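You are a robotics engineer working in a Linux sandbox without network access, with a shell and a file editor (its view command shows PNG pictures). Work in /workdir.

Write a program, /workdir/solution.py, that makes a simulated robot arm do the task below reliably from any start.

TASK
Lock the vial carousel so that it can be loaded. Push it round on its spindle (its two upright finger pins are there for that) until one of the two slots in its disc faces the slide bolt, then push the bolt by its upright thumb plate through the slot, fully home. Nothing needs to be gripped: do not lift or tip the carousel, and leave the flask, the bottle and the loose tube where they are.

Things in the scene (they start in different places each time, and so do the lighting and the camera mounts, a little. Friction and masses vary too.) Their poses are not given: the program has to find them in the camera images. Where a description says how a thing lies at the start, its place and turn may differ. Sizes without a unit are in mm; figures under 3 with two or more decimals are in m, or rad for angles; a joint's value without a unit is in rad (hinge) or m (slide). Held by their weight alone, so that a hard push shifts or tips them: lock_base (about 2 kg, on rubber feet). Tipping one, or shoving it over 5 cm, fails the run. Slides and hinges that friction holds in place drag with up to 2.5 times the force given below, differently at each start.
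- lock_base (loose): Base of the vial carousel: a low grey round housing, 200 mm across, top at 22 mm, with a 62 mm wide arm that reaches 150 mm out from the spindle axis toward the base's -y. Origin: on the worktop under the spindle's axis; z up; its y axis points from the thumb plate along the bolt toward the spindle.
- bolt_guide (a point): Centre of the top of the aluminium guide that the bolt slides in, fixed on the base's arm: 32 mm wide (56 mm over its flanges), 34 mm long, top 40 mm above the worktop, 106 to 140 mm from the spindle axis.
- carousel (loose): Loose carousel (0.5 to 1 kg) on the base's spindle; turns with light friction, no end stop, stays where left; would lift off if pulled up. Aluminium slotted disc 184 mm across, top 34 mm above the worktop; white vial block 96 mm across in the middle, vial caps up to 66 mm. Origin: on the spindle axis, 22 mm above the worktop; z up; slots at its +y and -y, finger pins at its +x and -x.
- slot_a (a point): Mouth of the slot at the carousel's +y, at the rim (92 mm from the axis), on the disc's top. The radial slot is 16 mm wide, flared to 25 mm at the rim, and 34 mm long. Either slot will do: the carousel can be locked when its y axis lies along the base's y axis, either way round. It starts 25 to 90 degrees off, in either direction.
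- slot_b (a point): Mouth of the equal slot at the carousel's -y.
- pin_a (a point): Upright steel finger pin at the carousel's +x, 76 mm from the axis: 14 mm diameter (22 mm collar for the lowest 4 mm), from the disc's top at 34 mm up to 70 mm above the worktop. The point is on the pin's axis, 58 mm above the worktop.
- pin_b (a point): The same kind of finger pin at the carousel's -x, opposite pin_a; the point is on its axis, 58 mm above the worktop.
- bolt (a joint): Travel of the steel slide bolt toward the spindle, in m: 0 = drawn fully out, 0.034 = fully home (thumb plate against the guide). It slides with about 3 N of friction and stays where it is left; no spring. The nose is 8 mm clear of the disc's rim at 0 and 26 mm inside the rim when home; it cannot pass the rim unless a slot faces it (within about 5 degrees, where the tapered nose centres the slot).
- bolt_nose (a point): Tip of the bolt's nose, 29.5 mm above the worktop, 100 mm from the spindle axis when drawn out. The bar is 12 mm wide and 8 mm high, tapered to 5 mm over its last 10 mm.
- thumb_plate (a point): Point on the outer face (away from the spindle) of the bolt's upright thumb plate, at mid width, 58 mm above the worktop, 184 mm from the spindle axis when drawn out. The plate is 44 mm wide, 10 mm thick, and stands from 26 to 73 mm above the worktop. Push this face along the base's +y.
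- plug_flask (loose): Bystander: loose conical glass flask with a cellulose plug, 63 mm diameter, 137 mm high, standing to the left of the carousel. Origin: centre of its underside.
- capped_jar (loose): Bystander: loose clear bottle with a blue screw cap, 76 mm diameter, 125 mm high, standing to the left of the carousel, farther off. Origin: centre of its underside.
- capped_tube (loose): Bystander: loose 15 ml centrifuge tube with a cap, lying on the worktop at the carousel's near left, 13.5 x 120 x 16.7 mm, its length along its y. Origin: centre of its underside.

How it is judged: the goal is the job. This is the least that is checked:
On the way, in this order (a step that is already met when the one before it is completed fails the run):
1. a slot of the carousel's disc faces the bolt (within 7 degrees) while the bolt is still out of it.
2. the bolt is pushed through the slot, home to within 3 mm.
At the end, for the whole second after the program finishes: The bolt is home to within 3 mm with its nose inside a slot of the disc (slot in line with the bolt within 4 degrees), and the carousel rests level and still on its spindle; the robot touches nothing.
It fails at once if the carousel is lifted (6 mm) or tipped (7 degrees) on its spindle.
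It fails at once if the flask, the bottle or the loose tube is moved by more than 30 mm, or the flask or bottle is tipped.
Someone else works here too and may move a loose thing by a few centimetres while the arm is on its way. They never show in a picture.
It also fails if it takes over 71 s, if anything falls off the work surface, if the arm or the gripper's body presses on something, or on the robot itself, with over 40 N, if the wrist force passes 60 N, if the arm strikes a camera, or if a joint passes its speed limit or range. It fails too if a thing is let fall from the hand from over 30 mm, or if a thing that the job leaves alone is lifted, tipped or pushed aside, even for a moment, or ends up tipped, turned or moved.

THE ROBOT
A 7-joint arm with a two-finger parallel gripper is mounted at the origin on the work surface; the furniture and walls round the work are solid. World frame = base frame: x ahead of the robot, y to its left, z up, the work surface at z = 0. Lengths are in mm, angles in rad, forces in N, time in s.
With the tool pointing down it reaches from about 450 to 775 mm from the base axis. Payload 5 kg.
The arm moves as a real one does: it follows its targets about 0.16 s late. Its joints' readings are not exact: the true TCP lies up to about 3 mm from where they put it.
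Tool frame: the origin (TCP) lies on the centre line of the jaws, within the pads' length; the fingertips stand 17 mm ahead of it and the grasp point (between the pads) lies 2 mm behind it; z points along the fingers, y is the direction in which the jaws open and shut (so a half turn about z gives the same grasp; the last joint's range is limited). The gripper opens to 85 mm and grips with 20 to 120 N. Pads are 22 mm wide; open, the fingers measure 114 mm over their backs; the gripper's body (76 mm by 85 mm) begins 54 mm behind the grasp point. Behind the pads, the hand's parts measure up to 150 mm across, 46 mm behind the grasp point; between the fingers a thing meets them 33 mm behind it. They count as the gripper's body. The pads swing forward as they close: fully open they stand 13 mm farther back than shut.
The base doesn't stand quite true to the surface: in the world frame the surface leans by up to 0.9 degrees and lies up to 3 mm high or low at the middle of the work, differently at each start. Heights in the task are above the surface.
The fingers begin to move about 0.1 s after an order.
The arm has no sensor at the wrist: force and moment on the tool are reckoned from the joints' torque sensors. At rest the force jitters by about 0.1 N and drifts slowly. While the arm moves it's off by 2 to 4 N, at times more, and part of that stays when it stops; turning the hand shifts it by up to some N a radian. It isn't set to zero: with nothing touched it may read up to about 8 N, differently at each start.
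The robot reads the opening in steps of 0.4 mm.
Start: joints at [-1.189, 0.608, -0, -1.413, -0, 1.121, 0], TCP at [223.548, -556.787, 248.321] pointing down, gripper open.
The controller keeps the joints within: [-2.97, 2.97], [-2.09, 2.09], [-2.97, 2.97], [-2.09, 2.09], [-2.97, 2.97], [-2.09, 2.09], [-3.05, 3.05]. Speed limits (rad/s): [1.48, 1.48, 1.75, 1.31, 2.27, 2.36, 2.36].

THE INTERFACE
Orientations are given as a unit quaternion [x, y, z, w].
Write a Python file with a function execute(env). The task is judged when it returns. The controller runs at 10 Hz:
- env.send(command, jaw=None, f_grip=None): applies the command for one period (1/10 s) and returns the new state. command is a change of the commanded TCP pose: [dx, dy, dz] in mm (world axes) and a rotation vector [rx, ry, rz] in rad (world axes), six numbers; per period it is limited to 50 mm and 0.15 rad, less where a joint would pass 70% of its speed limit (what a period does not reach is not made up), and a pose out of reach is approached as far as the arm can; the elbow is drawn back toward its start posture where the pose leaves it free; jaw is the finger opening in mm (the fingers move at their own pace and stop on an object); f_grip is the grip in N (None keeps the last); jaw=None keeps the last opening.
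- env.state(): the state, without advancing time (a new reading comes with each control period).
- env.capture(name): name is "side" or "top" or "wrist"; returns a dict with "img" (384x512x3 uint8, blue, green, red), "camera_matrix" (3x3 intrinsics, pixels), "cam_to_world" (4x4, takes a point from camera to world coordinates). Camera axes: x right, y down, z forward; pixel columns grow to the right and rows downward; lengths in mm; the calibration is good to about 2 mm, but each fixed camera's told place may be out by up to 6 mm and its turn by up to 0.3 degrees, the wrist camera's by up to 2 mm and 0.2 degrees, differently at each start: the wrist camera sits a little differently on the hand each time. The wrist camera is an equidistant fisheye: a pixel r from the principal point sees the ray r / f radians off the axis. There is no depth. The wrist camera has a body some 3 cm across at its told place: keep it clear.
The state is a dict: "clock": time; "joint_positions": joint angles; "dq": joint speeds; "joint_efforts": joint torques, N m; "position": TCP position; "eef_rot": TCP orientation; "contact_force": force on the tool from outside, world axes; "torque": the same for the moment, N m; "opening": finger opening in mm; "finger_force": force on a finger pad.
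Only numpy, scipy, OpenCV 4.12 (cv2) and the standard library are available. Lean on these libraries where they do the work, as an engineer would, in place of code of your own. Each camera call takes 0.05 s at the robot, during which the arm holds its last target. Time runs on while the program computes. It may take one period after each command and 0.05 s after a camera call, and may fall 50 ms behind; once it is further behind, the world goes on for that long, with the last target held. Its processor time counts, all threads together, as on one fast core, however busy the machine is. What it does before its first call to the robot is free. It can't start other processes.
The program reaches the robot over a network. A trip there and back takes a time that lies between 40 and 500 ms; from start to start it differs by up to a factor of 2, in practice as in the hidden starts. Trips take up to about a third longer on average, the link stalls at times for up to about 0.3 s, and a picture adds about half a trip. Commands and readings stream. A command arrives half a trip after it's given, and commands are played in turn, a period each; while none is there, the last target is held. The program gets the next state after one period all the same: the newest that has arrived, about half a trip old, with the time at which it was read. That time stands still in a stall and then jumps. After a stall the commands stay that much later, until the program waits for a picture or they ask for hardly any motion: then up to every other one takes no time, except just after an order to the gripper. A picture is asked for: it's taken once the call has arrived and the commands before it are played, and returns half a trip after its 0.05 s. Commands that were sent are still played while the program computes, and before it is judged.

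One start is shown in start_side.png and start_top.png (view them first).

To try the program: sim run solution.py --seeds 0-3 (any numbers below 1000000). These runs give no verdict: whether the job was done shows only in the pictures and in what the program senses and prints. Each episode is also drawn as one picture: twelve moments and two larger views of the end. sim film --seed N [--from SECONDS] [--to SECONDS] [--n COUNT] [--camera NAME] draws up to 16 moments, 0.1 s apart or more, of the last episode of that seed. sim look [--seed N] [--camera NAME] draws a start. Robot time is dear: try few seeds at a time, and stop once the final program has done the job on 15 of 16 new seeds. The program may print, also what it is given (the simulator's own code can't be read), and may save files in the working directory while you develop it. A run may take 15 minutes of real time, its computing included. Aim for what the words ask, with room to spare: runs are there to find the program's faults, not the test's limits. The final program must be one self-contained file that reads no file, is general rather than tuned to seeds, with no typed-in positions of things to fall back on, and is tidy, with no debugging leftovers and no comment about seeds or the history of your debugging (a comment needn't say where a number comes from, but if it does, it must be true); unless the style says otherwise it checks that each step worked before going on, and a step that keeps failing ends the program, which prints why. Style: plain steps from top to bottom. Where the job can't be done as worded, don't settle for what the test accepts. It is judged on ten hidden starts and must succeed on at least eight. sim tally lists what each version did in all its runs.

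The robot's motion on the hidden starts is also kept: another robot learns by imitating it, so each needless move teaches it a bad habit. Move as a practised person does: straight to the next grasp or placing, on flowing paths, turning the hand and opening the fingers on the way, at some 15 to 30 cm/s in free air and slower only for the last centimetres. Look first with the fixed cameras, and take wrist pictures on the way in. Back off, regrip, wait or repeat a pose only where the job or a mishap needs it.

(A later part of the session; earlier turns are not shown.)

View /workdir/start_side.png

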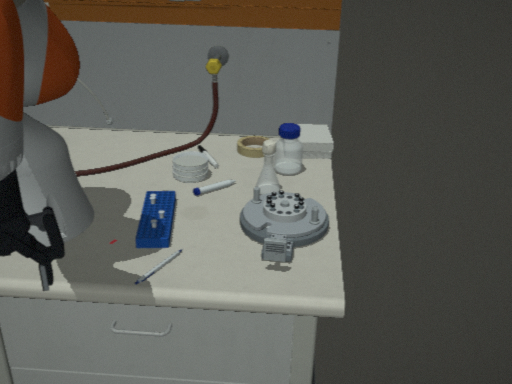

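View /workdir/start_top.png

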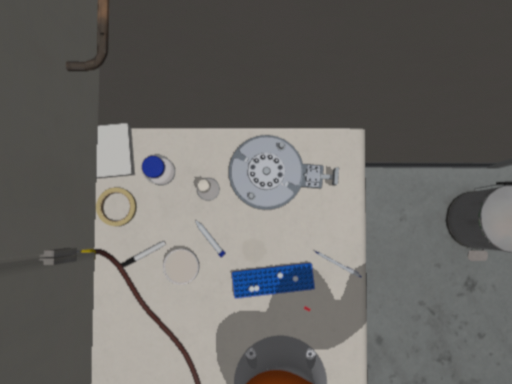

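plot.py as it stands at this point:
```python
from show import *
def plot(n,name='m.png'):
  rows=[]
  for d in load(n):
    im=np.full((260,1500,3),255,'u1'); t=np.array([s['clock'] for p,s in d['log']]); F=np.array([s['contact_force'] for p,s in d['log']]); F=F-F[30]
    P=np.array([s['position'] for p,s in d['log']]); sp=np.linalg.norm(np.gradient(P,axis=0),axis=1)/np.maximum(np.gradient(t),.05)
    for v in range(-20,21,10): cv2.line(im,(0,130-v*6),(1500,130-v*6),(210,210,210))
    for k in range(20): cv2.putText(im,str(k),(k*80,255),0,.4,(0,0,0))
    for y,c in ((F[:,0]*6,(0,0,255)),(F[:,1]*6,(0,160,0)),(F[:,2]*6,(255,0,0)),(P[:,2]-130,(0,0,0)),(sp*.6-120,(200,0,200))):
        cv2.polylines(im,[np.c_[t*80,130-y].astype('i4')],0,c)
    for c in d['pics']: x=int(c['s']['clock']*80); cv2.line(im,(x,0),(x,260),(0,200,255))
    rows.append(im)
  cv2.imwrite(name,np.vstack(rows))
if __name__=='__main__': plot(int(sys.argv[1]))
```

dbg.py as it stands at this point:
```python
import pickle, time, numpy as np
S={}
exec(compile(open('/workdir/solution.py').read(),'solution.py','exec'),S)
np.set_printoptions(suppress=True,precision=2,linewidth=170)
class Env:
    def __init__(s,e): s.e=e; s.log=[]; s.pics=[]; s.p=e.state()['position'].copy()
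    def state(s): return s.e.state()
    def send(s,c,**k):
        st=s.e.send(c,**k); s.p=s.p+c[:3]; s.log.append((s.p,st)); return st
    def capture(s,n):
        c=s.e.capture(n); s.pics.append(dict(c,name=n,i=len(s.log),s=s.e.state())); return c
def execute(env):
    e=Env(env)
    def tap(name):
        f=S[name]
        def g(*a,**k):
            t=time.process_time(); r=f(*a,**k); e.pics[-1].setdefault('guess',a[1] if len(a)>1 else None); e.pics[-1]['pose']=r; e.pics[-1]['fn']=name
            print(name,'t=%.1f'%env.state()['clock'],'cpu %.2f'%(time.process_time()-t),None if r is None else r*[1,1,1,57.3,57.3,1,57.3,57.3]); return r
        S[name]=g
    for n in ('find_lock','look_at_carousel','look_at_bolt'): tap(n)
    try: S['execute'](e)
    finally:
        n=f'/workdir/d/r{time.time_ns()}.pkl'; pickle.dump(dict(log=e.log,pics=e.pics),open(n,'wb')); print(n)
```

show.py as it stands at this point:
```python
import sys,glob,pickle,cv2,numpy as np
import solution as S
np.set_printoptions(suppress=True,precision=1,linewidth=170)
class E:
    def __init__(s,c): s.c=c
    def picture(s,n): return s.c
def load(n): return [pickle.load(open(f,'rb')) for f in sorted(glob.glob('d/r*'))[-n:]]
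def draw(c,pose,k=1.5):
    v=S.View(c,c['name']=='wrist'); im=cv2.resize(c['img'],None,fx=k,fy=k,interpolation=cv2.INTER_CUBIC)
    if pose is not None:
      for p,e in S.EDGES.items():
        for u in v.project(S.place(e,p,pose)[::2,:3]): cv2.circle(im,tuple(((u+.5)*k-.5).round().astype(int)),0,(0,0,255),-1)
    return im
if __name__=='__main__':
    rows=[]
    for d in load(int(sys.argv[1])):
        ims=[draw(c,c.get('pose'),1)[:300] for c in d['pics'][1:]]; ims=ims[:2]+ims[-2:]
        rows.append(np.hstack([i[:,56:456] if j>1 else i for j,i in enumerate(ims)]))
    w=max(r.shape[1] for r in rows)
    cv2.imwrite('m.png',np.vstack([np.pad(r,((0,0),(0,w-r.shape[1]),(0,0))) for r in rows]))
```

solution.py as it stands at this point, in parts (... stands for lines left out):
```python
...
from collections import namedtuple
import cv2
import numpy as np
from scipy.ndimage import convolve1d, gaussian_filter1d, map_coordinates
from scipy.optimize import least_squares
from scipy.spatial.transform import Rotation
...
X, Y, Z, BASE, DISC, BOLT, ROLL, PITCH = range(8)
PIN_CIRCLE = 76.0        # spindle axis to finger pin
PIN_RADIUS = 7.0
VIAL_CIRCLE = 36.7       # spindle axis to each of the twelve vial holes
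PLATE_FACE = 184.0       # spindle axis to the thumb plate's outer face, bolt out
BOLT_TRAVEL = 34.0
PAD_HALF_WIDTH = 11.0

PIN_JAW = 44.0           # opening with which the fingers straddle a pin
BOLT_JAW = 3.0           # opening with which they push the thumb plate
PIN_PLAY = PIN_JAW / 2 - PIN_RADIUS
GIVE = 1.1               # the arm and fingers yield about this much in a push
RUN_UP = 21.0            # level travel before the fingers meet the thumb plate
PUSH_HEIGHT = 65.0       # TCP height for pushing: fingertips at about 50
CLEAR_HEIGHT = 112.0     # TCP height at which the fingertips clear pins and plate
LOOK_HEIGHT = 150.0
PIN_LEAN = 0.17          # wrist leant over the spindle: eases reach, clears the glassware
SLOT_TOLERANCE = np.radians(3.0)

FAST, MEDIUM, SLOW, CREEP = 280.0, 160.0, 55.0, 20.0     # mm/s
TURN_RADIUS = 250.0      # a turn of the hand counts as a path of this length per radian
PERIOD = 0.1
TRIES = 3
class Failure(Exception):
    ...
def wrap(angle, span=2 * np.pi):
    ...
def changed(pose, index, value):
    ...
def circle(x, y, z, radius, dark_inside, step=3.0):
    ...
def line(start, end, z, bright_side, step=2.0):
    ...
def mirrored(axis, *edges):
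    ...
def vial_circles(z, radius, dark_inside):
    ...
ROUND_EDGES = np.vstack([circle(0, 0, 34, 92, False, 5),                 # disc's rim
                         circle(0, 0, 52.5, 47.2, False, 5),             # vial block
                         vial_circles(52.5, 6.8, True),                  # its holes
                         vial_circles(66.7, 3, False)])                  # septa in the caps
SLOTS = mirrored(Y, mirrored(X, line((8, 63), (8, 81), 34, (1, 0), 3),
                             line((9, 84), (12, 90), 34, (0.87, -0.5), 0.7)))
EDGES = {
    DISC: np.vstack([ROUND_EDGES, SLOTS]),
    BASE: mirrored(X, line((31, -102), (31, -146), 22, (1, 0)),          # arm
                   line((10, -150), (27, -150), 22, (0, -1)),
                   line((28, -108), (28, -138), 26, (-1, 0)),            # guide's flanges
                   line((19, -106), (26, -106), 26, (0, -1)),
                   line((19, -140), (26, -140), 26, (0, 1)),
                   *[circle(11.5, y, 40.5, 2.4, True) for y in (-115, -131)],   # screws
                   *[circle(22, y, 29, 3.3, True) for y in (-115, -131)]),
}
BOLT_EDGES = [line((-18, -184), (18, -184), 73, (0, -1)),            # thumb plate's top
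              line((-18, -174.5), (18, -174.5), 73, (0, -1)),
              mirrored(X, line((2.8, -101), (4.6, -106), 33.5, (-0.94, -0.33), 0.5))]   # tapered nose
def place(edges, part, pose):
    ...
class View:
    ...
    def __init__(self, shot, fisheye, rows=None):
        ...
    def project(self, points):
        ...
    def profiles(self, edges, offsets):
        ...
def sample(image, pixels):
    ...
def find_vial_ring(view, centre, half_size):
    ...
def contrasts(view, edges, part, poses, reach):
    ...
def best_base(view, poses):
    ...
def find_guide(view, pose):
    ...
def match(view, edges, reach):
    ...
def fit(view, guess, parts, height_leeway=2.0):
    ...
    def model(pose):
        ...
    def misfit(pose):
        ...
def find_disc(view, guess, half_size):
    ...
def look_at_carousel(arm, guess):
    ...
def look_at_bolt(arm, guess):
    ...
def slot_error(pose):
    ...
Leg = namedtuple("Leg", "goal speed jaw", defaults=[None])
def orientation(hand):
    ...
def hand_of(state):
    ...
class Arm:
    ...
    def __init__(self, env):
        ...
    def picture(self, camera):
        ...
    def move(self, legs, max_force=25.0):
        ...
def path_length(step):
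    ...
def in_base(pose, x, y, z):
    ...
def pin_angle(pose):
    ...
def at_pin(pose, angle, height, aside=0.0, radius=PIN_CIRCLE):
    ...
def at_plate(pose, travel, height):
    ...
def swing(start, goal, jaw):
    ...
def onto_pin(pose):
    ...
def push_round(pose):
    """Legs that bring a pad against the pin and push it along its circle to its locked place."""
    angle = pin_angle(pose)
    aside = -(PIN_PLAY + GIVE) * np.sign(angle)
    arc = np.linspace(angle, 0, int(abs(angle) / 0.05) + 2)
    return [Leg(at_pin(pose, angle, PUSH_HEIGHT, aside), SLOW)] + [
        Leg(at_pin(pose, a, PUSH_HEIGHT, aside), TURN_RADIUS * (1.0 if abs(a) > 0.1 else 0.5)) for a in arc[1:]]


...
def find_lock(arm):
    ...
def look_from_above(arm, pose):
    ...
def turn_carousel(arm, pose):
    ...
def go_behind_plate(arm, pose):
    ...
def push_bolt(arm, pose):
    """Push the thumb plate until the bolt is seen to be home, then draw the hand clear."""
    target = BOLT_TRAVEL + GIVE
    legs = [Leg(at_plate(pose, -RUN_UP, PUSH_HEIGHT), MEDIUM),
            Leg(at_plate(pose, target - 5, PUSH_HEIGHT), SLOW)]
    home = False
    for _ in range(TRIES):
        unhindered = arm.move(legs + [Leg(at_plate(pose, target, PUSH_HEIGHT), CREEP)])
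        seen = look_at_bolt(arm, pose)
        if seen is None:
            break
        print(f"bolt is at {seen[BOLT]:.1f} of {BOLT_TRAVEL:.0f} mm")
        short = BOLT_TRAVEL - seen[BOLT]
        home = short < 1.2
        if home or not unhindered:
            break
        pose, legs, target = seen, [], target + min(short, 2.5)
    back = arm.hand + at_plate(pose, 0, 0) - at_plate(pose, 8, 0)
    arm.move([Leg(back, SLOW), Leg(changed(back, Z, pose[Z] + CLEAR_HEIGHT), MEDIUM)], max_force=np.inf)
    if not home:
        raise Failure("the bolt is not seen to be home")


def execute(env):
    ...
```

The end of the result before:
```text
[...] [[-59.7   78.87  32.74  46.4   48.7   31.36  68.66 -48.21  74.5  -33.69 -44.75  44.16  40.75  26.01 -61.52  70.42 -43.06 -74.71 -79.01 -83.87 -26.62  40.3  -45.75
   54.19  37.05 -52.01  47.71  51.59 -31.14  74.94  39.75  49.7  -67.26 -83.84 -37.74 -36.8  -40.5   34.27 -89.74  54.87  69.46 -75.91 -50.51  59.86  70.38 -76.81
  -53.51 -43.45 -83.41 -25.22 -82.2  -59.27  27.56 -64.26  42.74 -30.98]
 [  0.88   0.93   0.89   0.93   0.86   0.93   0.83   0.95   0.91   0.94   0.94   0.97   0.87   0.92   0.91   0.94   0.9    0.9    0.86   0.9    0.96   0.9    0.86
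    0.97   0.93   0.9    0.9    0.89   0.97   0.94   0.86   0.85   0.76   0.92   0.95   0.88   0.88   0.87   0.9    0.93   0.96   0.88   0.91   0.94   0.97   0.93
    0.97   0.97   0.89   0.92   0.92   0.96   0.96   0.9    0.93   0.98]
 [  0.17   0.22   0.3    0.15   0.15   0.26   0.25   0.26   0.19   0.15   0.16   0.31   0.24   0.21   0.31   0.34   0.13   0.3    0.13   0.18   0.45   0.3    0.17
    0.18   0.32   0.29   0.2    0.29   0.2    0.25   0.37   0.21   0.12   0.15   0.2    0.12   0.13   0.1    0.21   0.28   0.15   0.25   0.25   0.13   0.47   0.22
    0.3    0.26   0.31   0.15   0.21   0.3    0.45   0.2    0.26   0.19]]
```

```bash
cd /workdir; cat > cmp.py <<'E'
import cv2,numpy as np,sys,glob,os
o=[]
for s in map(int,sys.argv[1:]):
    f=max(glob.glob(f'pics/film_*_{s}.png'),key=os.path.getmtime)
    b=cv2.resize(cv2.imread(f)[675:,600:],(512,384),interpolation=cv2.INTER_AREA); a=cv2.imread(f'pics/look_{s+5}.png')
    g=lambda i:cv2.cvtColor(i,6)
    im=np.dstack([g(a),g(a),g(b)])[100:300,90:380]; o.append(cv2.resize(im,None,fx=1.6,fy=1.6))
cv2.imwrite('m.png',np.vstack([np.hstack(o[i:i+4]) for i in range(0,len(o),4)]))
E
python3 cmp.py 0 1 2 3 4 5 6 7 8 9 10 11
```

View /workdir/m.png

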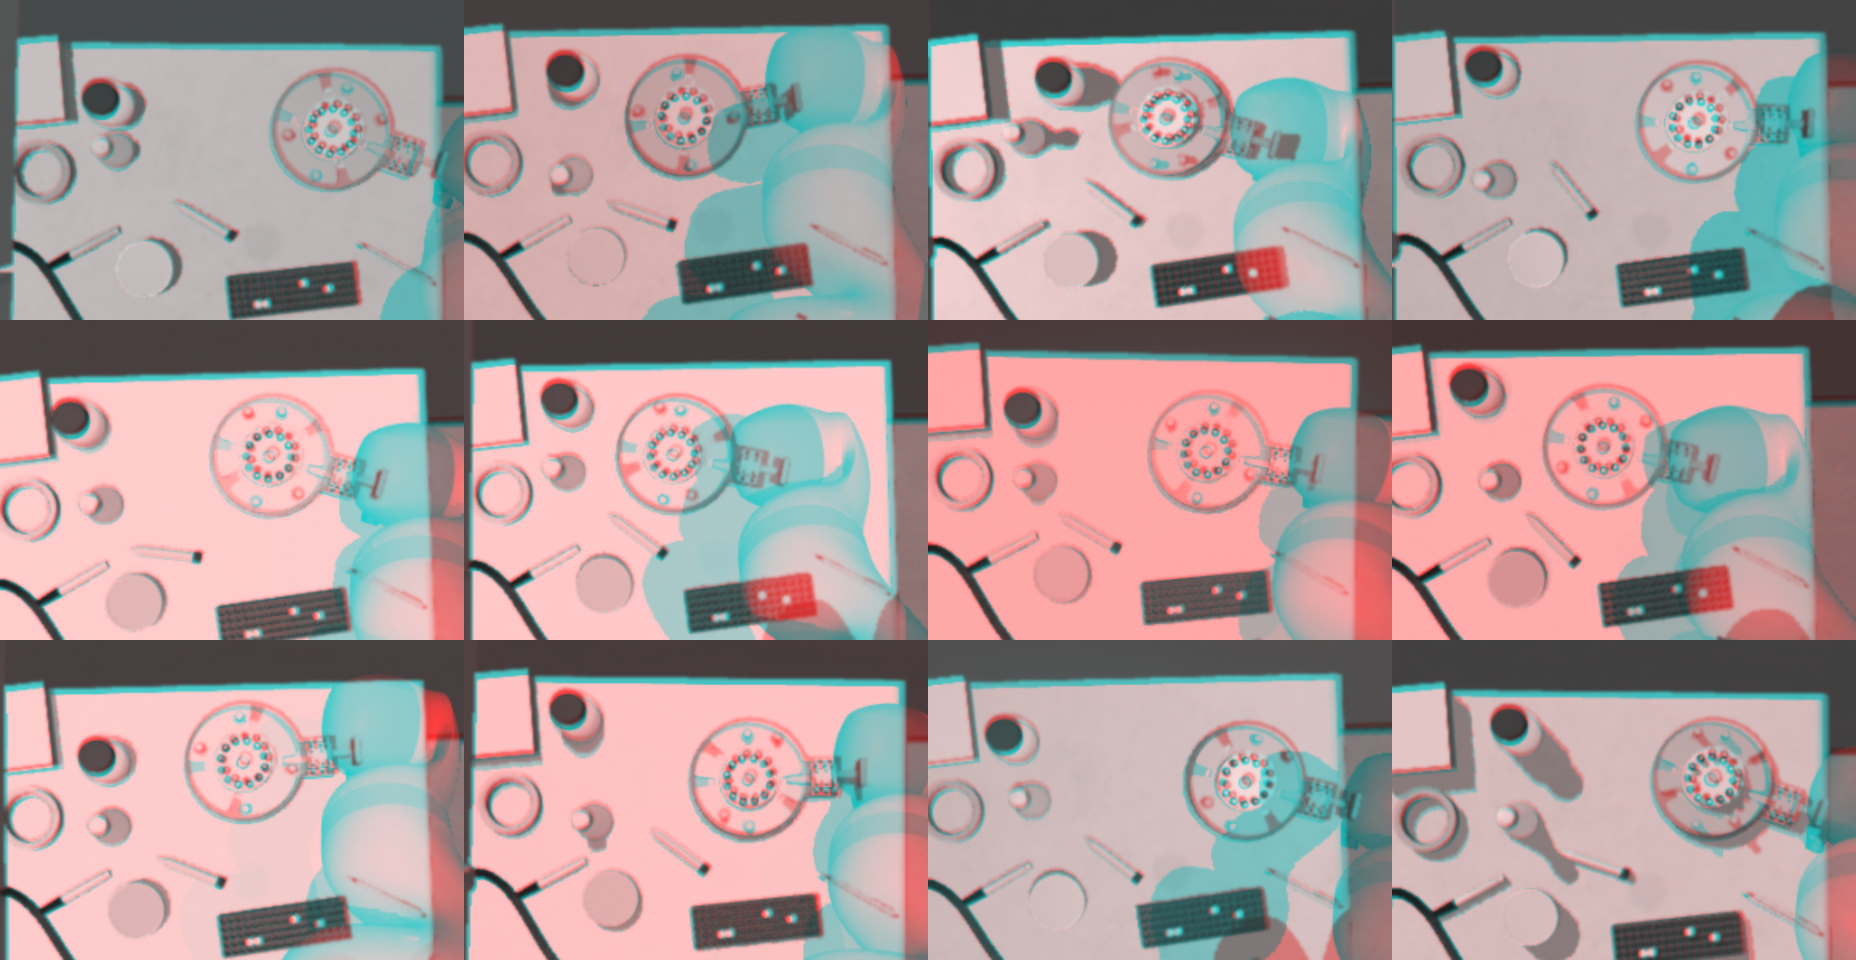

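```bash
cd /workdir; mk(){ { cat dbg.py; cat <<E
def spoil(name,nth,fn):
    f=S[name]; n=[0]
    def g(*a):
        r=f(*a); n[0]+=1
        return fn(r) if n[0]==nth else r
    S[name]=g
$2
E
} > $1; }
# stale top pose (as if the lock had been moved 45 mm and turned), bolt-side view then rejected once
mk inj1.py "spoil('find_lock',1,lambda p:p+[-25,37,0,.15,.15,0,0,0]); spoil('look_at_bolt',1,lambda p:None)"
# stale the other way, an overshoot of the turn, and a bolt push that stops 3 mm short
mk inj2.py "spoil('find_lock',1,lambda p:p+[20,-40,0,.12,.12,0,0,0]); spoil('look_at_bolt',1,lambda p:p+[0,-3.5,0,0,0,0,0,0])"
sim run inj1.py --seeds 13; sim run inj2.py --seeds 14;  python3 plot.py 2
```

View /workdir/m.png

```text
seed 13: ran (18.27 s, 0.23 s of it while the program computed)
  peaks (forces smoothed over 0.04 s; joint_speed as a share of its limit): {'wrist_N': 21.93, 'joint_speed': 0.59}
  printed:
    find_lock t=0.4 cpu 0.16 [504.54  20.79  -3.76  -4.58  21.46   0.     0.04   0.14]
    look_at_carousel t=3.4 cpu 0.09 [524.84 -17.69  -2.34 -12.83  12.84   0.     0.2    0.25]
    look_at_carousel t=6.1 cpu 0.10 [524.4  -16.83  -1.87 -12.95 -11.02  -0.     0.04   0.35]
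    slot is +1.9 degrees from the bolt
    look_at_bolt t=8.8 cpu 0.08 None
    look_at_carousel t=11.0 cpu 0.10 [524.69 -17.43  -2.39 -12.95 -11.4    0.    -0.32   0.51]
    look_at_bolt t=13.5 cpu 0.08 [526.17 -15.97  -2.45 -12.69 -10.99   2.2   -0.2    0.51]
    look_at_bolt t=15.8 cpu 0.09 [526.12 -15.87  -2.5  -12.82 -11.1   33.2   -0.23   0.55]
    bolt is at 33.2 of 34 mm
    the carousel is locked
    /workdir/d/r1799214834857145235.pkl
seed 13 drawn, picture: /workdir/pics/film_17_13.png
1 run
seed 14: ran (15.45 s, 0.07 s of it while the program computed)
  peaks (forces smoothed over 0.04 s; joint_speed as a share of its limit): {'wrist_N': 18.07, 'joint_speed': 0.58}
  printed:
    find_lock t=0.3 cpu 0.15 [566.38  99.28  -2.4   11.33 129.57  -0.    -0.16   0.15]
    look_at_carousel t=4.1 cpu 0.08 [546.17 134.1   -2.66   4.48 122.38  -0.    -0.27  -0.36]
    look_at_carousel t=7.2 cpu 0.09 [546.7  131.69  -2.31   4.33   2.62  -0.     0.03  -0.44]
    slot is -1.7 degrees from the bolt
    look_at_bolt t=9.8 cpu 0.10 [548.8  130.7   -2.34   4.35   3.25   1.2   -0.01  -0.39]
    look_at_bolt t=12.1 cpu 0.08 [548.51 133.43  -2.33   4.45   3.4   30.4    0.17  -0.34]
    bolt is at 30.4 of 34 mm
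    look_at_bolt t=13.1 cpu 0.08 [548.47 133.76  -2.29   4.51   3.4   34.     0.26  -0.27]
    bolt is at 34.0 of 34 mm
    the carousel is locked
    /workdir/d/r1799214872051093218.pkl
seed 14 drawn, picture: /workdir/pics/film_18_14.png
1 run
```

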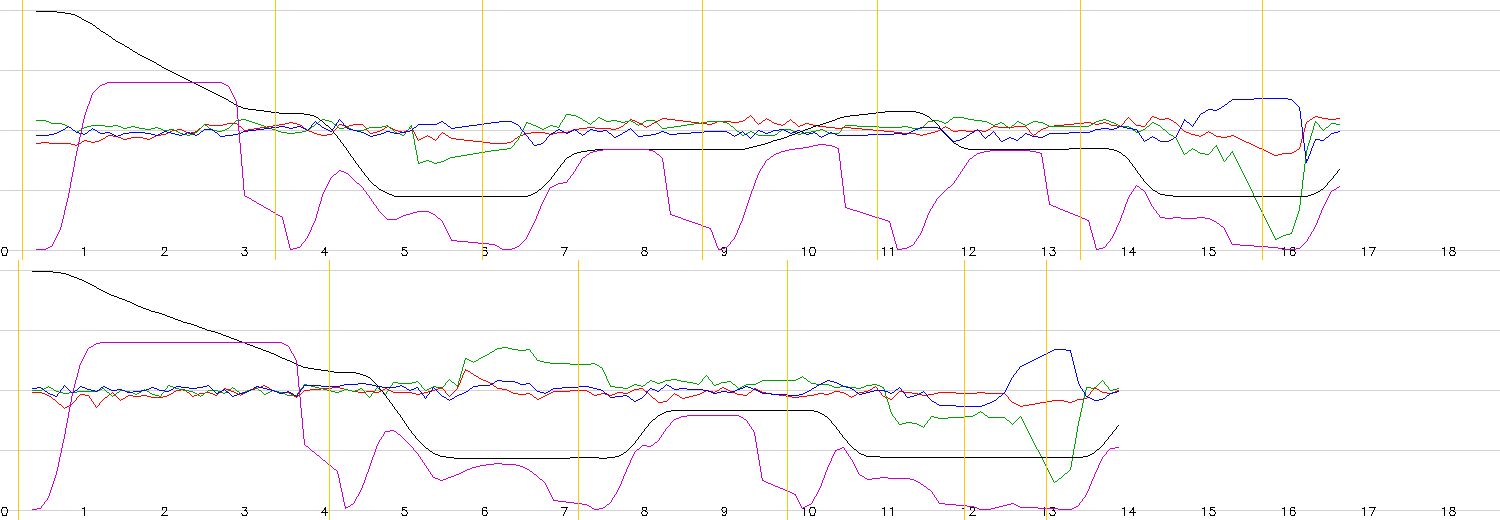

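```bash
cd /workdir; python3 - <<'E'
s=open('solution.py').read()
def rep(a,b):
    global s
    assert s.count(a)==1,a
    s=s.replace(a,b)
rep('GIVE = 1.1               # the arm and fingers yield about this much in a push\n','PIN_GIVE = 2.2           # the pushing finger and the arm yield about this much\nBOLT_GIVE = 1.0          # overtravel that seats the thumb plate on the guide\n')
rep('PIN_PLAY + GIVE','PIN_PLAY + PIN_GIVE')
rep('BOLT_TRAVEL + GIVE','BOLT_TRAVEL + BOLT_GIVE')
rep('home = short < 1.2\n','home = short < (1.2 if unhindered else 2.0)      # a hard stop is a sign of home too\n')
rep('pose, legs, target = seen, [], target + min(short, 2.5)','legs, target = [], target + min(short, 5)')
open('solution.py','w').write(s)
E
{ cat dbg.py; sed -n '/^def spoil/,/S\[name\]=g$/p' inj1.py; echo "spoil('look_at_carousel',1,lambda p:p+[0,0,0,-.11,0,0,0,0])"; } > inj3.py; sim run inj3.py --seeds 15; cat solution.py
```

```text
seed 15: ran (15.45 s, 0.07 s of it while the program computed)
  peaks (forces smoothed over 0.04 s; joint_speed as a share of its limit): {'wrist_N': 14.12, 'joint_speed': 0.59}
  printed:
    find_lock t=0.3 cpu 0.13 [489.64  -8.36  -4.71 -19.18  51.29  -0.     0.09   0.1 ]
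    look_at_carousel t=3.2 cpu 0.08 [487.55  -7.34  -5.83 -25.09  51.08  -0.     0.45   0.16]
    look_at_carousel t=6.5 cpu 0.06 [488.78  -8.08  -4.89 -18.53 152.93   0.     0.51  -0.02]
    slot is -8.6 degrees from the bolt
    look_at_carousel t=8.2 cpu 0.08 [488.85  -9.72  -4.97 -18.63 159.3    0.     0.9   -0.03]
    slot is -2.1 degrees from the bolt
    look_at_bolt t=10.8 cpu 0.09 [487.75  -8.4   -5.03 -18.66 160.06   1.2    0.9   -0.03]
    look_at_bolt t=13.1 cpu 0.09 [487.78  -8.64  -4.93 -18.73 160.03  34.     0.96  -0.04]
    bolt is at 34.0 of 34 mm
    the carousel is locked
    /workdir/d/r1799214932549567162.pkl
seed 15 drawn, picture: /workdir/pics/film_19_15.png
1 run
"""Lock the vial carousel: turn it by a finger pin, then push the bolt home.

The lock's pose is found by fitting a model of its edges to the camera images.
Lengths are in mm, angles in rad, times in s.
"""
from collections import namedtuple

import cv2
import numpy as np
from scipy.ndimage import convolve1d, gaussian_filter1d, map_coordinates
from scipy.optimize import least_squares
from scipy.spatial.transform import Rotation

# The lock's pose is a vector: spindle foot, yaw of the base, yaw of the disc,
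# travel of the bolt, and lean of the worktop.
X, Y, Z, BASE, DISC, BOLT, ROLL, PITCH = range(8)

PIN_CIRCLE = 76.0        # spindle axis to finger pin
PIN_RADIUS = 7.0
VIAL_CIRCLE = 36.7       # spindle axis to each of the twelve vial holes
PLATE_FACE = 184.0       # spindle axis to the thumb plate's outer face, bolt out
BOLT_TRAVEL = 34.0
PAD_HALF_WIDTH = 11.0

PIN_JAW = 44.0           # opening with which the fingers straddle a pin
BOLT_JAW = 3.0           # opening with which they push the thumb plate
PIN_PLAY = PIN_JAW / 2 - PIN_RADIUS
PIN_GIVE = 2.2           # the pushing finger and the arm yield about this much
BOLT_GIVE = 1.0          # overtravel that seats the thumb plate on the guide
RUN_UP = 21.0            # level travel before the fingers meet the thumb plate
PUSH_HEIGHT = 65.0       # TCP height for pushing: fingertips at about 50
CLEAR_HEIGHT = 112.0     # TCP height at which the fingertips clear pins and plate
LOOK_HEIGHT = 150.0
PIN_LEAN = 0.17          # wrist leant over the spindle: eases reach, clears the glassware
SLOT_TOLERANCE = np.radians(3.0)

FAST, MEDIUM, SLOW, CREEP = 280.0, 160.0, 55.0, 20.0     # mm/s
TURN_RADIUS = 250.0      # a turn of the hand counts as a path of this length per radian
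PERIOD = 0.1
TRIES = 3


class Failure(Exception):
    """A step that kept failing."""


def wrap(angle, span=2 * np.pi):
    return (angle + span / 2) % span - span / 2


def changed(pose, index, value):
    pose = pose.copy()
    pose[index] = value
    return pose


# ---------------------------------------------------------------- edge model
# An edge point is a row: its position, then the direction toward its brighter side.

def circle(x, y, z, radius, dark_inside, step=3.0):
    a = np.linspace(0, 2 * np.pi, max(8, int(2 * np.pi * radius / step)), endpoint=False)
    out = np.c_[np.cos(a), np.sin(a), 0 * a]
    return np.c_[[x, y, z] + radius * out, out if dark_inside else -out]


def line(start, end, z, bright_side, step=2.0):
    n = int(np.hypot(*np.subtract(end, start)) / step) + 1
    return np.c_[np.linspace(start, end, n), np.tile([z, *bright_side, 0], (n, 1))]


def mirrored(axis, *edges):
    edges = np.vstack(edges)
    flip = np.where(np.arange(6) % 3 == axis, -1, 1)
    return np.vstack([edges, edges * flip])


def vial_circles(z, radius, dark_inside):
    return np.vstack([circle(VIAL_CIRCLE * np.cos(a), VIAL_CIRCLE * np.sin(a), z, radius, dark_inside, 5)
                      for a in np.radians(np.arange(15, 360, 30))])


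ROUND_EDGES = np.vstack([circle(0, 0, 34, 92, False, 5),                 # disc's rim
                         circle(0, 0, 52.5, 47.2, False, 5),             # vial block
                         vial_circles(52.5, 6.8, True),                  # its holes
                         vial_circles(66.7, 3, False)])                  # septa in the caps
SLOTS = mirrored(Y, mirrored(X, line((8, 63), (8, 81), 34, (1, 0), 3),
                             line((9, 84), (12, 90), 34, (0.87, -0.5), 0.7)))
EDGES = {
    DISC: np.vstack([ROUND_EDGES, SLOTS]),
    BASE: mirrored(X, line((31, -102), (31, -146), 22, (1, 0)),          # arm
                   line((10, -150), (27, -150), 22, (0, -1)),
                   line((28, -108), (28, -138), 26, (-1, 0)),            # guide's flanges
                   line((19, -106), (26, -106), 26, (0, -1)),
                   line((19, -140), (26, -140), 26, (0, 1)),
                   *[circle(11.5, y, 40.5, 2.4, True) for y in (-115, -131)],   # screws
                   *[circle(22, y, 29, 3.3, True) for y in (-115, -131)]),
}
BOLT_EDGES = [line((-18, -184), (18, -184), 73, (0, -1)),            # thumb plate's top
              line((-18, -174.5), (18, -174.5), 73, (0, -1)),
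              mirrored(X, line((2.8, -101), (4.6, -106), 33.5, (-0.94, -0.33), 0.5))]   # tapered nose


def place(edges, part, pose):
    """Edge points of one part of the lock, in the world."""
    yaw = pose[DISC] if part == DISC else pose[BASE]
    turn = Rotation.from_euler("zxy", [yaw, pose[ROLL], pose[PITCH]]).as_matrix()
    points = edges[:, :3] + [0, pose[BOLT] if part == BOLT else 0, 0]
    return np.c_[points @ turn.T + pose[:3], edges[:, 3:] @ turn.T]


# -------------------------------------------------------------------- vision

class View:
    """One picture, with its calibration."""

    def __init__(self, shot, fisheye, rows=None):
        self.matrix, self.to_world = shot["camera_matrix"], shot["cam_to_world"]
        self.fisheye = fisheye
        grey = cv2.cvtColor(shot["img"][:rows], cv2.COLOR_BGR2GRAY).astype(np.float32)
        self.grey = cv2.GaussianBlur(grey, (0, 0), 0.6)

    def project(self, points):
        q = (points - self.to_world[:3, 3]) @ self.to_world[:3, :3]
        r = np.hypot(q[..., 0], q[..., 1]) + 1e-9
        scale = np.arctan2(r, q[..., 2]) / r if self.fisheye else 1 / q[..., 2]
        return q[..., :2] * scale[..., None] * np.diag(self.matrix)[:2] + self.matrix[:2, 2]

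    def profiles(self, edges, offsets):
        """Pixel and image normal of each edge point, and the brightness along that normal."""
        pixel = self.project(edges[:, :3])
        along = self.project(edges[:, :3] + np.cross(edges[:, 3:], [0, 0, 1])) - pixel
        normal = np.c_[along[:, 1], -along[:, 0]] / np.hypot(*along.T)[:, None]
        return pixel, normal, sample(self.grey, pixel[:, None] + normal[:, None] * offsets[:, None])


def sample(image, pixels):
    return map_coordinates(image, [pixels[..., 1], pixels[..., 0]], order=1, cval=np.nan)


def find_vial_ring(view, centre, half_size):
    """Spindle x, y and the disc's yaw modulo 30 degrees, from the twelvefold ring of vials."""
    step = 2.0
    xs, ys = np.meshgrid(*[np.arange(c - h, c + h, step) for c, h in zip(centre, half_size)])
    flat = np.log(sample(view.grey, view.project(np.dstack([xs, ys, np.full_like(xs, 58)]))) + 10)
    seen = np.isfinite(flat).astype(np.float32)
    fine, broad = [cv2.GaussianBlur(np.nan_to_num(flat), (0, 0), sigma)
                   / (cv2.GaussianBlur(seen, (0, 0), sigma) + 1e-6) for sigma in (1, 3)]
    detail = np.tanh((fine - broad) / 0.1) * seen
    u, v = np.mgrid[-50:51:step, -50:51:step][::-1]
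    kernel = np.exp(-(np.hypot(u, v) - VIAL_CIRCLE) ** 2 / 50 + 12j * np.arctan2(v, u))
    real, imag = [cv2.filter2D(detail, -1, k, borderType=cv2.BORDER_CONSTANT) for k in (kernel.real, kernel.imag)]
    best = np.unravel_index(np.hypot(real, imag).argmax(), real.shape)
    return xs[best], ys[best], np.arctan2(imag[best], real[best]) / 12


def contrasts(view, edges, part, poses, reach):
    """Step in brightness (-1 to 1) within `reach` pixels of each edge point, a row for each pose."""
    placed = np.vstack([place(edges, part, pose) for pose in poses])
    dark, bright = view.profiles(placed, np.array([-reach, reach]))[2].T
    return np.nan_to_num(np.tanh((bright - dark) / (bright + dark + 1) / 0.05)).reshape(len(poses), -1)


def best_base(view, poses):
    """The pose at which the base's arm and guide show best, and how clearly."""
    scores = contrasts(view, EDGES[BASE], BASE, poses, 2).mean(axis=1)
    return poses[scores.argmax()], scores.max()


def find_guide(view, pose):
    """Yaw of the base: the direction in which the guide's fine detail lies."""
    log = np.log(view.grey + 1)
    detail = np.tanh(abs(log - cv2.medianBlur(log, 5)) / 0.04)
    patch = np.array([(x, y, 35, 0, 0, 0) for x in range(-27, 28, 3) for y in range(-138, -107, 3)])
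    yaws = np.radians(np.arange(-180, 180, 1.5))
    points = np.array([place(patch, BASE, changed(pose, BASE, yaw))[:, :3] for yaw in yaws])
    return yaws[np.nan_to_num(sample(detail, view.project(points))).mean(axis=1).argmax()]


def match(view, edges, reach):
    """Seek each edge point within `reach` pixels: pixel, normal, found or not, in view or not."""
    offsets = np.arange(-reach - 1, reach + 1.1, 0.5)
    pixel, normal, grey = view.profiles(edges, offsets)
    in_view = np.isfinite(grey).all(axis=1)
    slope = np.nan_to_num((grey[:, 2:] - grey[:, :-2]) / (grey.mean(axis=1, keepdims=True) + 5))
    before, at, after, offsets = slope[:, :-2], slope[:, 1:-1], slope[:, 2:], offsets[2:-2]
    merit = np.minimum(at, 0.15) * ((at >= before) & (at > after) & (at > 0.025)) * np.exp(-(offsets / reach) ** 2)
    best = np.arange(len(edges)), merit.argmax(axis=1)
    found = merit[best] > 0
    between = 0.25 * (after - before)[best] / np.maximum((2 * at - before - after)[best], 1e-6)
    return pixel + normal * (offsets[best[1]] + between * found)[:, None], normal, found, in_view


def fit(view, guess, parts, height_leeway=2.0):
    """Refine a pose on the image's edges. Also gives the share of each part's edges that agree."""
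    leeway = np.array([10, 10, height_leeway, 0.1, 0.1, 5, 0.004, 0.004])

    def model(pose):
        return np.vstack([place(edges, part, pose) for part, edges in parts.items()])

    def misfit(pose):
        return ((view.project(model(pose)[found, :3]) - pixel[found]) * normal[found]).sum(axis=1)

    pose = guess
    for reach in (6, 4, 2.5, 1.5):
        pixel, normal, found, in_view = match(view, model(pose), reach)
        weight = 1 / np.hypot(1, misfit(pose) / (0.3 * reach))
        pose = least_squares(lambda p: np.r_[weight * misfit(p), (p - guess) / leeway], pose,
                             x_scale=leeway, max_nfev=2).x
    owner = np.concatenate([[part] * len(edges) for part, edges in parts.items()])
    return pose, {part: found[owner == part].sum() / max(in_view[owner == part].sum(), 30) for part in parts}


def find_disc(view, guess, half_size):
    """Search round a guess for the spindle and the slots. Also gives how clearly the slots show."""
    pose = guess.copy()
    pose[[X, Y, DISC]] = find_vial_ring(view, guess[:2], half_size)
    pose, _ = fit(view, pose, {DISC: ROUND_EDGES})
    poses = [changed(pose, DISC, pose[DISC] + turn) for turn in np.radians(np.arange(0, 180, 30))]
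    steps = contrasts(view, SLOTS, DISC, poses, 2 if view.fisheye else 1.2)
    scores = np.maximum(steps, -0.7 * steps).mean(axis=1)          # a shadow may reverse the step
    return poses[scores.argmax()], scores.max()


def look_at_carousel(arm, guess):
    """The lock's pose from a wrist picture taken over the disc, or None if it is not clear."""
    view = View(arm.picture("wrist"), fisheye=True, rows=222)      # the hand fills the rows below
    pose, slot_score = find_disc(view, guess, (130, 130))
    yaws = pose[BASE] + np.radians(np.arange(-30, 30.1, 0.4))
    turned, score = best_base(view, [changed(pose, BASE, yaw) for yaw in yaws])
    pose, agree = fit(view, turned if score > 0.25 else pose, EDGES)     # the guide may be out of view
    return pose if slot_score > 0.4 and agree[DISC] > 0.5 else None


def look_at_bolt(arm, guess):
    """The lock's pose from a wrist picture taken over the bolt, or None if it is not clear."""
    view = View(arm.picture("wrist"), fisheye=True)
    shifts = np.arange(-9, 9.1, 1.5)
    shifted = [changed(guess, [X, Y], guess[:2] + (dx, dy)) for dx in shifts for dy in shifts]
    pose, _ = best_base(view, shifted)
    pose, agree = fit(view, pose, EDGES, height_leeway=0.3)        # this view shows height poorly
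    slid = [changed(pose, BOLT, travel) for travel in np.arange(-3, BOLT_TRAVEL + 3, 0.2)]
    scores = sum(abs(contrasts(view, edges, BOLT, slid, 1.2).mean(axis=1)) for edges in BOLT_EDGES)
    return slid[gaussian_filter1d(scores, 3).argmax()] if agree[BASE] > 0.75 else None


def slot_error(pose):
    return wrap(pose[DISC] - pose[BASE], np.pi)


# -------------------------------------------------------------------- motion
# A hand pose is a vector: TCP position, yaw, lean toward the camera's side, lean sideways.

Leg = namedtuple("Leg", "goal speed jaw", defaults=[None])


def orientation(hand):
    return Rotation.from_euler("ZYX", hand[3:] + [0, 0, np.pi])


def hand_of(state):
    turn = Rotation.from_quat(state["eef_rot"]) * Rotation.from_euler("x", np.pi)
    return np.r_[state["position"], turn.as_euler("ZYX")]


class Arm:
    """Keeps track of the commanded hand pose and streams smooth moves."""

    def __init__(self, env):
        self.env = env
        self.hand = hand_of(env.state())

    def picture(self, camera):
        """Take a picture. If the arm has come to rest short of its command, go on from there."""
        shot = self.env.capture(camera)
        state = self.env.state()
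        if abs(state["dq"]).max() < 0.05 and path_length(hand_of(state) - self.hand) > 5:
            self.hand = hand_of(state)
        return shot

    def move(self, legs, max_force=25.0):
        """Run through the legs in one smooth move. False if a push on the hand cut it short."""
        goals = np.array([self.hand] + [leg.goal for leg in legs])
        durations = path_length(np.diff(goals, axis=0)) / [leg.speed for leg in legs]
        times = np.r_[0, np.cumsum(durations + 1e-6)]
        ticks = np.arange(-1, np.ceil(times[-1] / PERIOD) + 3) * PERIOD
        path = np.column_stack([np.interp(ticks, times, column) for column in goals.T])
        path = convolve1d(path, np.array([1, 2, 3, 2, 1]) / 9, axis=0, mode="nearest")
        orders = [(start, leg.jaw) for start, leg in zip(times, legs) if leg.jaw is not None]
        force_before = self.env.state()["contact_force"]
        for tick, hand in zip(ticks, path):
            jaw = orders.pop(0)[1] if orders and tick >= orders[0][0] else None
            turn = (orientation(hand) * orientation(self.hand).inv()).as_rotvec()
            state = self.env.send(np.r_[hand[:3] - self.hand[:3], turn], jaw=jaw, f_grip=20)
            self.hand = hand
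            if np.linalg.norm(state["contact_force"] - force_before) > max_force:
                return False
        return True


def path_length(step):
    return np.maximum(np.linalg.norm(step[..., :3], axis=-1),
                      TURN_RADIUS * np.linalg.norm(step[..., 3:], axis=-1))


def in_base(pose, x, y, z):
    return place(np.array([[x, y, z, 0, 0, 0]]), BASE, pose)[0, :3]


def pin_angle(pose):
    """How far round the near pin stands from its locked place, positive toward the bolt.

    The far pin is left alone, as the wall is close behind it. When both pins are
    about equally near, the one on the bolt's side is taken, away from the glassware.
    """
    bias = np.radians(10)
    return wrap(slot_error(pose) - bias, np.pi) + bias


def at_pin(pose, angle, height, aside=0.0, radius=PIN_CIRCLE):
    """Hand pose astride a pin at that angle, the camera toward the spindle.

    `aside` shifts the hand along its jaws, toward greater angles.
    """
    point = in_base(changed(pose, BASE, pose[BASE] + angle), -radius, -aside, height)
    return np.r_[point, pose[BASE] + angle, PIN_LEAN, 0]


def at_plate(pose, travel, height):
    """Hand pose whose finger edges meet the thumb plate at that travel of the bolt."""
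    point = in_base(pose, 0, travel - PLATE_FACE - PAD_HALF_WIDTH, height)
    lean = max(0, 450 - np.hypot(*point[:2])) / 280      # keeps the wrist within reach
    return np.r_[point, pose[BASE] + np.pi / 2, 0, lean]


def swing(start, goal, jaw):
    """Legs of a long move that curves round the robot, where a straight one would cut too close."""
    path = np.linspace(start, goal, 9)
    radius = np.hypot(path[:, X], path[:, Y])
    path[:, :2] *= (np.linspace(radius[0], radius[-1], 9) / radius)[:, None]
    return [Leg(path[1], FAST, jaw)] + [Leg(hand, FAST) for hand in path[2:]]


def onto_pin(pose):
    """Legs that lower the fingers astride the pin, leaving the pushing pad a level run-up."""
    angle = pin_angle(pose)
    aside = 0.4 * PIN_PLAY * np.sign(angle)
    return [Leg(at_pin(pose, angle, CLEAR_HEIGHT - 5, aside), MEDIUM),
            Leg(at_pin(pose, angle, PUSH_HEIGHT, aside), 2 * SLOW)]


def push_round(pose):
    """Legs that bring a pad against the pin and push it along its circle to its locked place."""
    angle = pin_angle(pose)
    aside = -(PIN_PLAY + PIN_GIVE) * np.sign(angle)
    arc = np.linspace(angle, 0, int(abs(angle) / 0.05) + 2)
    return [Leg(at_pin(pose, angle, PUSH_HEIGHT, aside), SLOW)] + [
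        Leg(at_pin(pose, a, PUSH_HEIGHT, aside), TURN_RADIUS * (1.0 if abs(a) > 0.1 else 0.5)) for a in arc[1:]]


# --------------------------------------------------------------------- steps

def find_lock(arm):
    """Rough pose of the lock from the top camera, searched over the arm's reach."""
    for _ in range(TRIES):
        view = View(arm.picture("top"), fisheye=False)
        pose, slot_score = find_disc(view, changed(np.zeros(8), X, 575), (275, 450))
        if slot_score > 0.4:
            return fit(view, changed(pose, BASE, find_guide(view, pose)), EDGES)[0]
    raise Failure("the top camera shows no carousel")


def look_from_above(arm, pose):
    """Go above the near pin and measure the lock; look from higher up if that fails."""
    for attempt in range(TRIES):
        start, legs = arm.hand, []
        if start[Z] < pose[Z] + CLEAR_HEIGHT - 10:       # after a mishap: let go and lift first
            start = changed(start, Z, pose[Z] + LOOK_HEIGHT)
            legs = [Leg(arm.hand + [0, 0, 2, 0, 0, 0], CREEP / 2, PIN_JAW + 12), Leg(start, MEDIUM)]
        goal = at_pin(pose, pin_angle(pose), LOOK_HEIGHT + 50 * attempt, radius=PIN_CIRCLE + 10)
        arm.move(legs + swing(start, goal, PIN_JAW), max_force=np.inf)
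        seen = look_at_carousel(arm, pose)
        if seen is not None:
            return seen
    raise Failure("the wrist camera cannot find the carousel")


def turn_carousel(arm, pose):
    """Straddle the near pin and push it round until a slot is seen to face the bolt."""
    for _ in range(TRIES):
        pose = look_from_above(arm, pose)
        if abs(slot_error(pose)) < SLOT_TOLERANCE:
            return pose
        legs = onto_pin(pose) + push_round(pose)
        for _ in range(TRIES):
            if not arm.move(legs):
                break
            pose = changed(pose, DISC, pose[BASE])
            seen = look_at_carousel(arm, pose)
            if seen is None:
                break
            pose = seen
            print(f"slot is {np.degrees(slot_error(pose)):+.1f} degrees from the bolt")
            if abs(slot_error(pose)) < SLOT_TOLERANCE:
                return pose
            pin = at_pin(pose, pin_angle(pose), PUSH_HEIGHT)
            if np.linalg.norm((pin - arm.hand)[:2]) > PIN_PLAY + 5:     # not between the fingers
                break
            legs = push_round(pose)
    raise Failure("the carousel will not turn to face the bolt")


def go_behind_plate(arm, pose):
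    """Leave the pin, carry the hand over the thumb plate and check that the slot is still in line."""
    for attempt in range(TRIES):
        if attempt:
            pose = turn_carousel(arm, pose)
        free = arm.hand.copy()
        free[:2] += 0.4 * (at_pin(pose, pin_angle(pose), PUSH_HEIGHT) - free)[:2]
        arm.move([Leg(free, SLOW),
                  Leg(changed(free, Z, pose[Z] + CLEAR_HEIGHT), MEDIUM),
                  Leg(at_plate(pose, -RUN_UP, CLEAR_HEIGHT), FAST, BOLT_JAW)])
        seen = look_at_bolt(arm, pose)
        if seen is not None and abs(slot_error(seen)) < SLOT_TOLERANCE + np.radians(1.5):
            return seen
    raise Failure("the slot is not seen in line with the bolt")


def push_bolt(arm, pose):
    """Push the thumb plate until the bolt is seen to be home, then draw the hand clear."""
    target = BOLT_TRAVEL + BOLT_GIVE
    legs = [Leg(at_plate(pose, -RUN_UP, PUSH_HEIGHT), MEDIUM),
            Leg(at_plate(pose, target - 5, PUSH_HEIGHT), SLOW)]
    home = False
    for _ in range(TRIES):
        unhindered = arm.move(legs + [Leg(at_plate(pose, target, PUSH_HEIGHT), CREEP)])
        seen = look_at_bolt(arm, pose)
        if seen is None:
            break
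        print(f"bolt is at {seen[BOLT]:.1f} of {BOLT_TRAVEL:.0f} mm")
        short = BOLT_TRAVEL - seen[BOLT]
        home = short < (1.2 if unhindered else 2.0)      # a hard stop is a sign of home too
        if home or not unhindered:
            break
        legs, target = [], target + min(short, 5)
    back = arm.hand + at_plate(pose, 0, 0) - at_plate(pose, 8, 0)
    arm.move([Leg(back, SLOW), Leg(changed(back, Z, pose[Z] + CLEAR_HEIGHT), MEDIUM)], max_force=np.inf)
    if not home:
        raise Failure("the bolt is not seen to be home")


def execute(env):
    arm = Arm(env)
    try:
        pose = find_lock(arm)
        pose = turn_carousel(arm, pose)
        pose = go_behind_plate(arm, pose)
        push_bolt(arm, pose)
        print("the carousel is locked")
    except Failure as failure:
        print("stopped:", failure)
```

```bash
cd /workdir; python3 - <<'E'
s=open('solution.py').read()
def rep(a,b):
    global s
    assert s.count(a)==1,a
    s=s.replace(a,b)
def cut(a,b):
    global s
    i=s.index(a); j=s.index(b,i); t=s[i:j]; s=s[:i]+s[j:]; return t
cut('def slot_error','# -----')
cut('def pin_angle','def at_pin')
cut('def wrap','def changed')
s=s.replace('pin_angle(','disc_angle(').replace('slot_error(','disc_angle(')
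rep('''# ---------------------------------------------------------------- edge model''','''def disc_angle(pose):
    """How far the disc is from locking; positive when the pin in use is on the bolt's side."""
    return pose[DISC] - pose[BASE]


def with_near_pin(pose, bias):
    """Count the disc's yaw from the pin nearer the robot; `bias` settles a near tie.

    The far pin is left alone, as the wall is close behind it.
    """
    half_turns = np.round((disc_angle(pose) - bias) / np.pi)
    return changed(pose, DISC, pose[DISC] - np.pi * half_turns)


# ---------------------------------------------------------------- edge model''')
rep('''    return pose if slot_score > 0.4 and agree[DISC] > 0.5 else None''','''    pose = with_near_pin(pose, 0.2 * disc_angle(guess))                  # keep to the chosen pin
    return pose if slot_score > 0.4 and agree[DISC] > 0.5 else None''')
rep('''            return fit(view, changed(pose, BASE, find_guide(view, pose)), EDGES)[0]
''','''            pose, _ = fit(view, changed(pose, BASE, find_guide(view, pose)), EDGES)
            return with_near_pin(pose, np.radians(10))       # favour the side away from the glassware
''')
t=cut('def path_length','def in_base'); rep('def hand_of',t+'def hand_of')
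rep('rows=222)      # the','rows=222)            # the')
rep('''73, (0, -1)),            # thumb''','''73, (0, -1)),                # thumb''')
rep('''              mirrored(X, line((2.8, -101), (4.6, -106), 33.5, (-0.94, -0.33), 0.5))]   # tapered nose''','''              mirrored(X, line((2.8, -101), (4.6, -106), 33.5,           # tapered nose
                               (-0.94, -0.33), 0.5))]''')
rep('''    return [Leg(at_pin(pose, angle, PUSH_HEIGHT, aside), SLOW)] + [
        Leg(at_pin(pose, a, PUSH_HEIGHT, aside), TURN_RADIUS * (1.0 if abs(a) > 0.1 else 0.5)) for a in arc[1:]]
''','''    rates = np.where(abs(arc) > 0.1, 1.0, 0.5)           # rad/s, easing off so the disc does not coast
    speeds = np.r_[SLOW, TURN_RADIUS * rates[1:]]
    return [Leg(at_pin(pose, a, PUSH_HEIGHT, aside), speed) for a, speed in zip(arc, speeds)]
''')
rep('''        free = arm.hand.copy()
''','''        free = arm.hand.copy()                           # ease the pad off the pin before rising
''')
open('solution.py','w').write(s)
E
python3 -m pyflakes solution.py 2>/dev/null; for s in 19 23 41; do sim run dbg.py --seeds $s; done; python3 show.py 3
```

View /workdir/m.png

```text
seed 19: ran (14.9 s, 0.08 s of it while the program computed)
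  peaks (forces smoothed over 0.04 s; joint_speed as a share of its limit): {'wrist_N': 14.53, 'joint_speed': 0.58}
  printed:
    find_lock t=0.4 cpu 0.16 [516.51  19.24  -5.01 -18.55  76.83   0.     0.07   0.12]
    look_at_carousel t=3.6 cpu 0.08 [510.7   15.18  -3.34 -18.35  76.63  -0.     0.46  -0.45]
    look_at_carousel t=7.3 cpu 0.09 [511.01  15.03  -2.29 -18.46 -19.52  -0.     0.32  -0.57]
    slot is -1.1 degrees from the bolt
    look_at_bolt t=10.1 cpu 0.07 [512.02  13.96  -2.33 -18.6  -20.51   0.6    0.42  -0.54]
    look_at_bolt t=12.4 cpu 0.09 [512.09  13.85  -2.31 -18.73 -20.43  33.4    0.42  -0.47]
    bolt is at 33.4 of 34 mm
    the carousel is locked
    /workdir/d/r1799214993840517230.pkl
seed 19 drawn, picture: /workdir/pics/film_20_19.png
1 run
seed 23: ran (16.4 s, 0.05 s of it while the program computed)
  peaks (forces smoothed over 0.04 s; joint_speed as a share of its limit): {'wrist_N': 16.26, 'joint_speed': 0.58}
  printed:
    find_lock t=0.4 cpu 0.13 [524.65 -20.3   -0.8  -17.41  36.3   -0.     0.02   0.15]
    look_at_carousel t=3.4 cpu 0.09 [522.93 -16.23   2.22 -16.97  36.45  -0.    -0.49  -0.22]
    look_at_carousel t=6.5 cpu 0.10 [522.69 -15.51   2.65 -17.12 -16.95   0.    -0.46  -0.21]
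    slot is +0.2 degrees from the bolt
    look_at_bolt t=9.4 cpu 0.09 [523.82 -15.73   2.66 -16.84 -16.8    2.2   -0.47  -0.21]
    look_at_bolt t=11.8 cpu 0.11 [523.71 -15.6    2.65 -16.88 -16.96  32.    -0.52  -0.23]
    bolt is at 32.0 of 34 mm
    look_at_bolt t=12.9 cpu 0.07 [523.81 -14.     2.71 -16.66 -16.67  32.2   -0.47  -0.27]
    bolt is at 32.2 of 34 mm
    look_at_bolt t=13.9 cpu 0.08 [525.13 -12.65   2.64 -17.06 -17.1   32.    -0.53  -0.2 ]
    bolt is at 32.0 of 34 mm
    stopped: the bolt is not seen to be home
    /workdir/d/r1799215031761744458.pkl
seed 23 drawn, picture: /workdir/pics/film_21_23.png
1 run
seed 41: ran (15.35 s, 0.2 s of it while the program computed)
  peaks (forces smoothed over 0.04 s; joint_speed as a share of its limit): {'wrist_N': 14.36, 'joint_speed': 0.6}
  printed:
    find_lock t=0.3 cpu 0.15 [492.49 145.66  -2.76   3.24 -73.16  -0.    -0.19   0.1 ]
    look_at_carousel t=4.5 cpu 0.09 [494.9  142.75  -1.56   3.24 -73.27   0.    -0.63   0.26]
    look_at_carousel t=8.0 cpu 0.08 [495.98 142.42  -0.81   3.8    3.63  -0.    -0.59   0.1 ]
    slot is -0.2 degrees from the bolt
    look_at_bolt t=10.7 cpu 0.07 [496.08 145.87  -0.86   3.68   4.17   1.    -0.64   0.07]
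    look_at_bolt t=12.9 cpu 0.07 [495.75 145.81  -0.86   3.72   4.27  34.    -0.58  -0.01]
    bolt is at 34.0 of 34 mm
    the carousel is locked
    /workdir/d/r1799215069305022774.pkl
seed 41 drawn, picture: /workdir/pics/film_22_41.png
1 run
```

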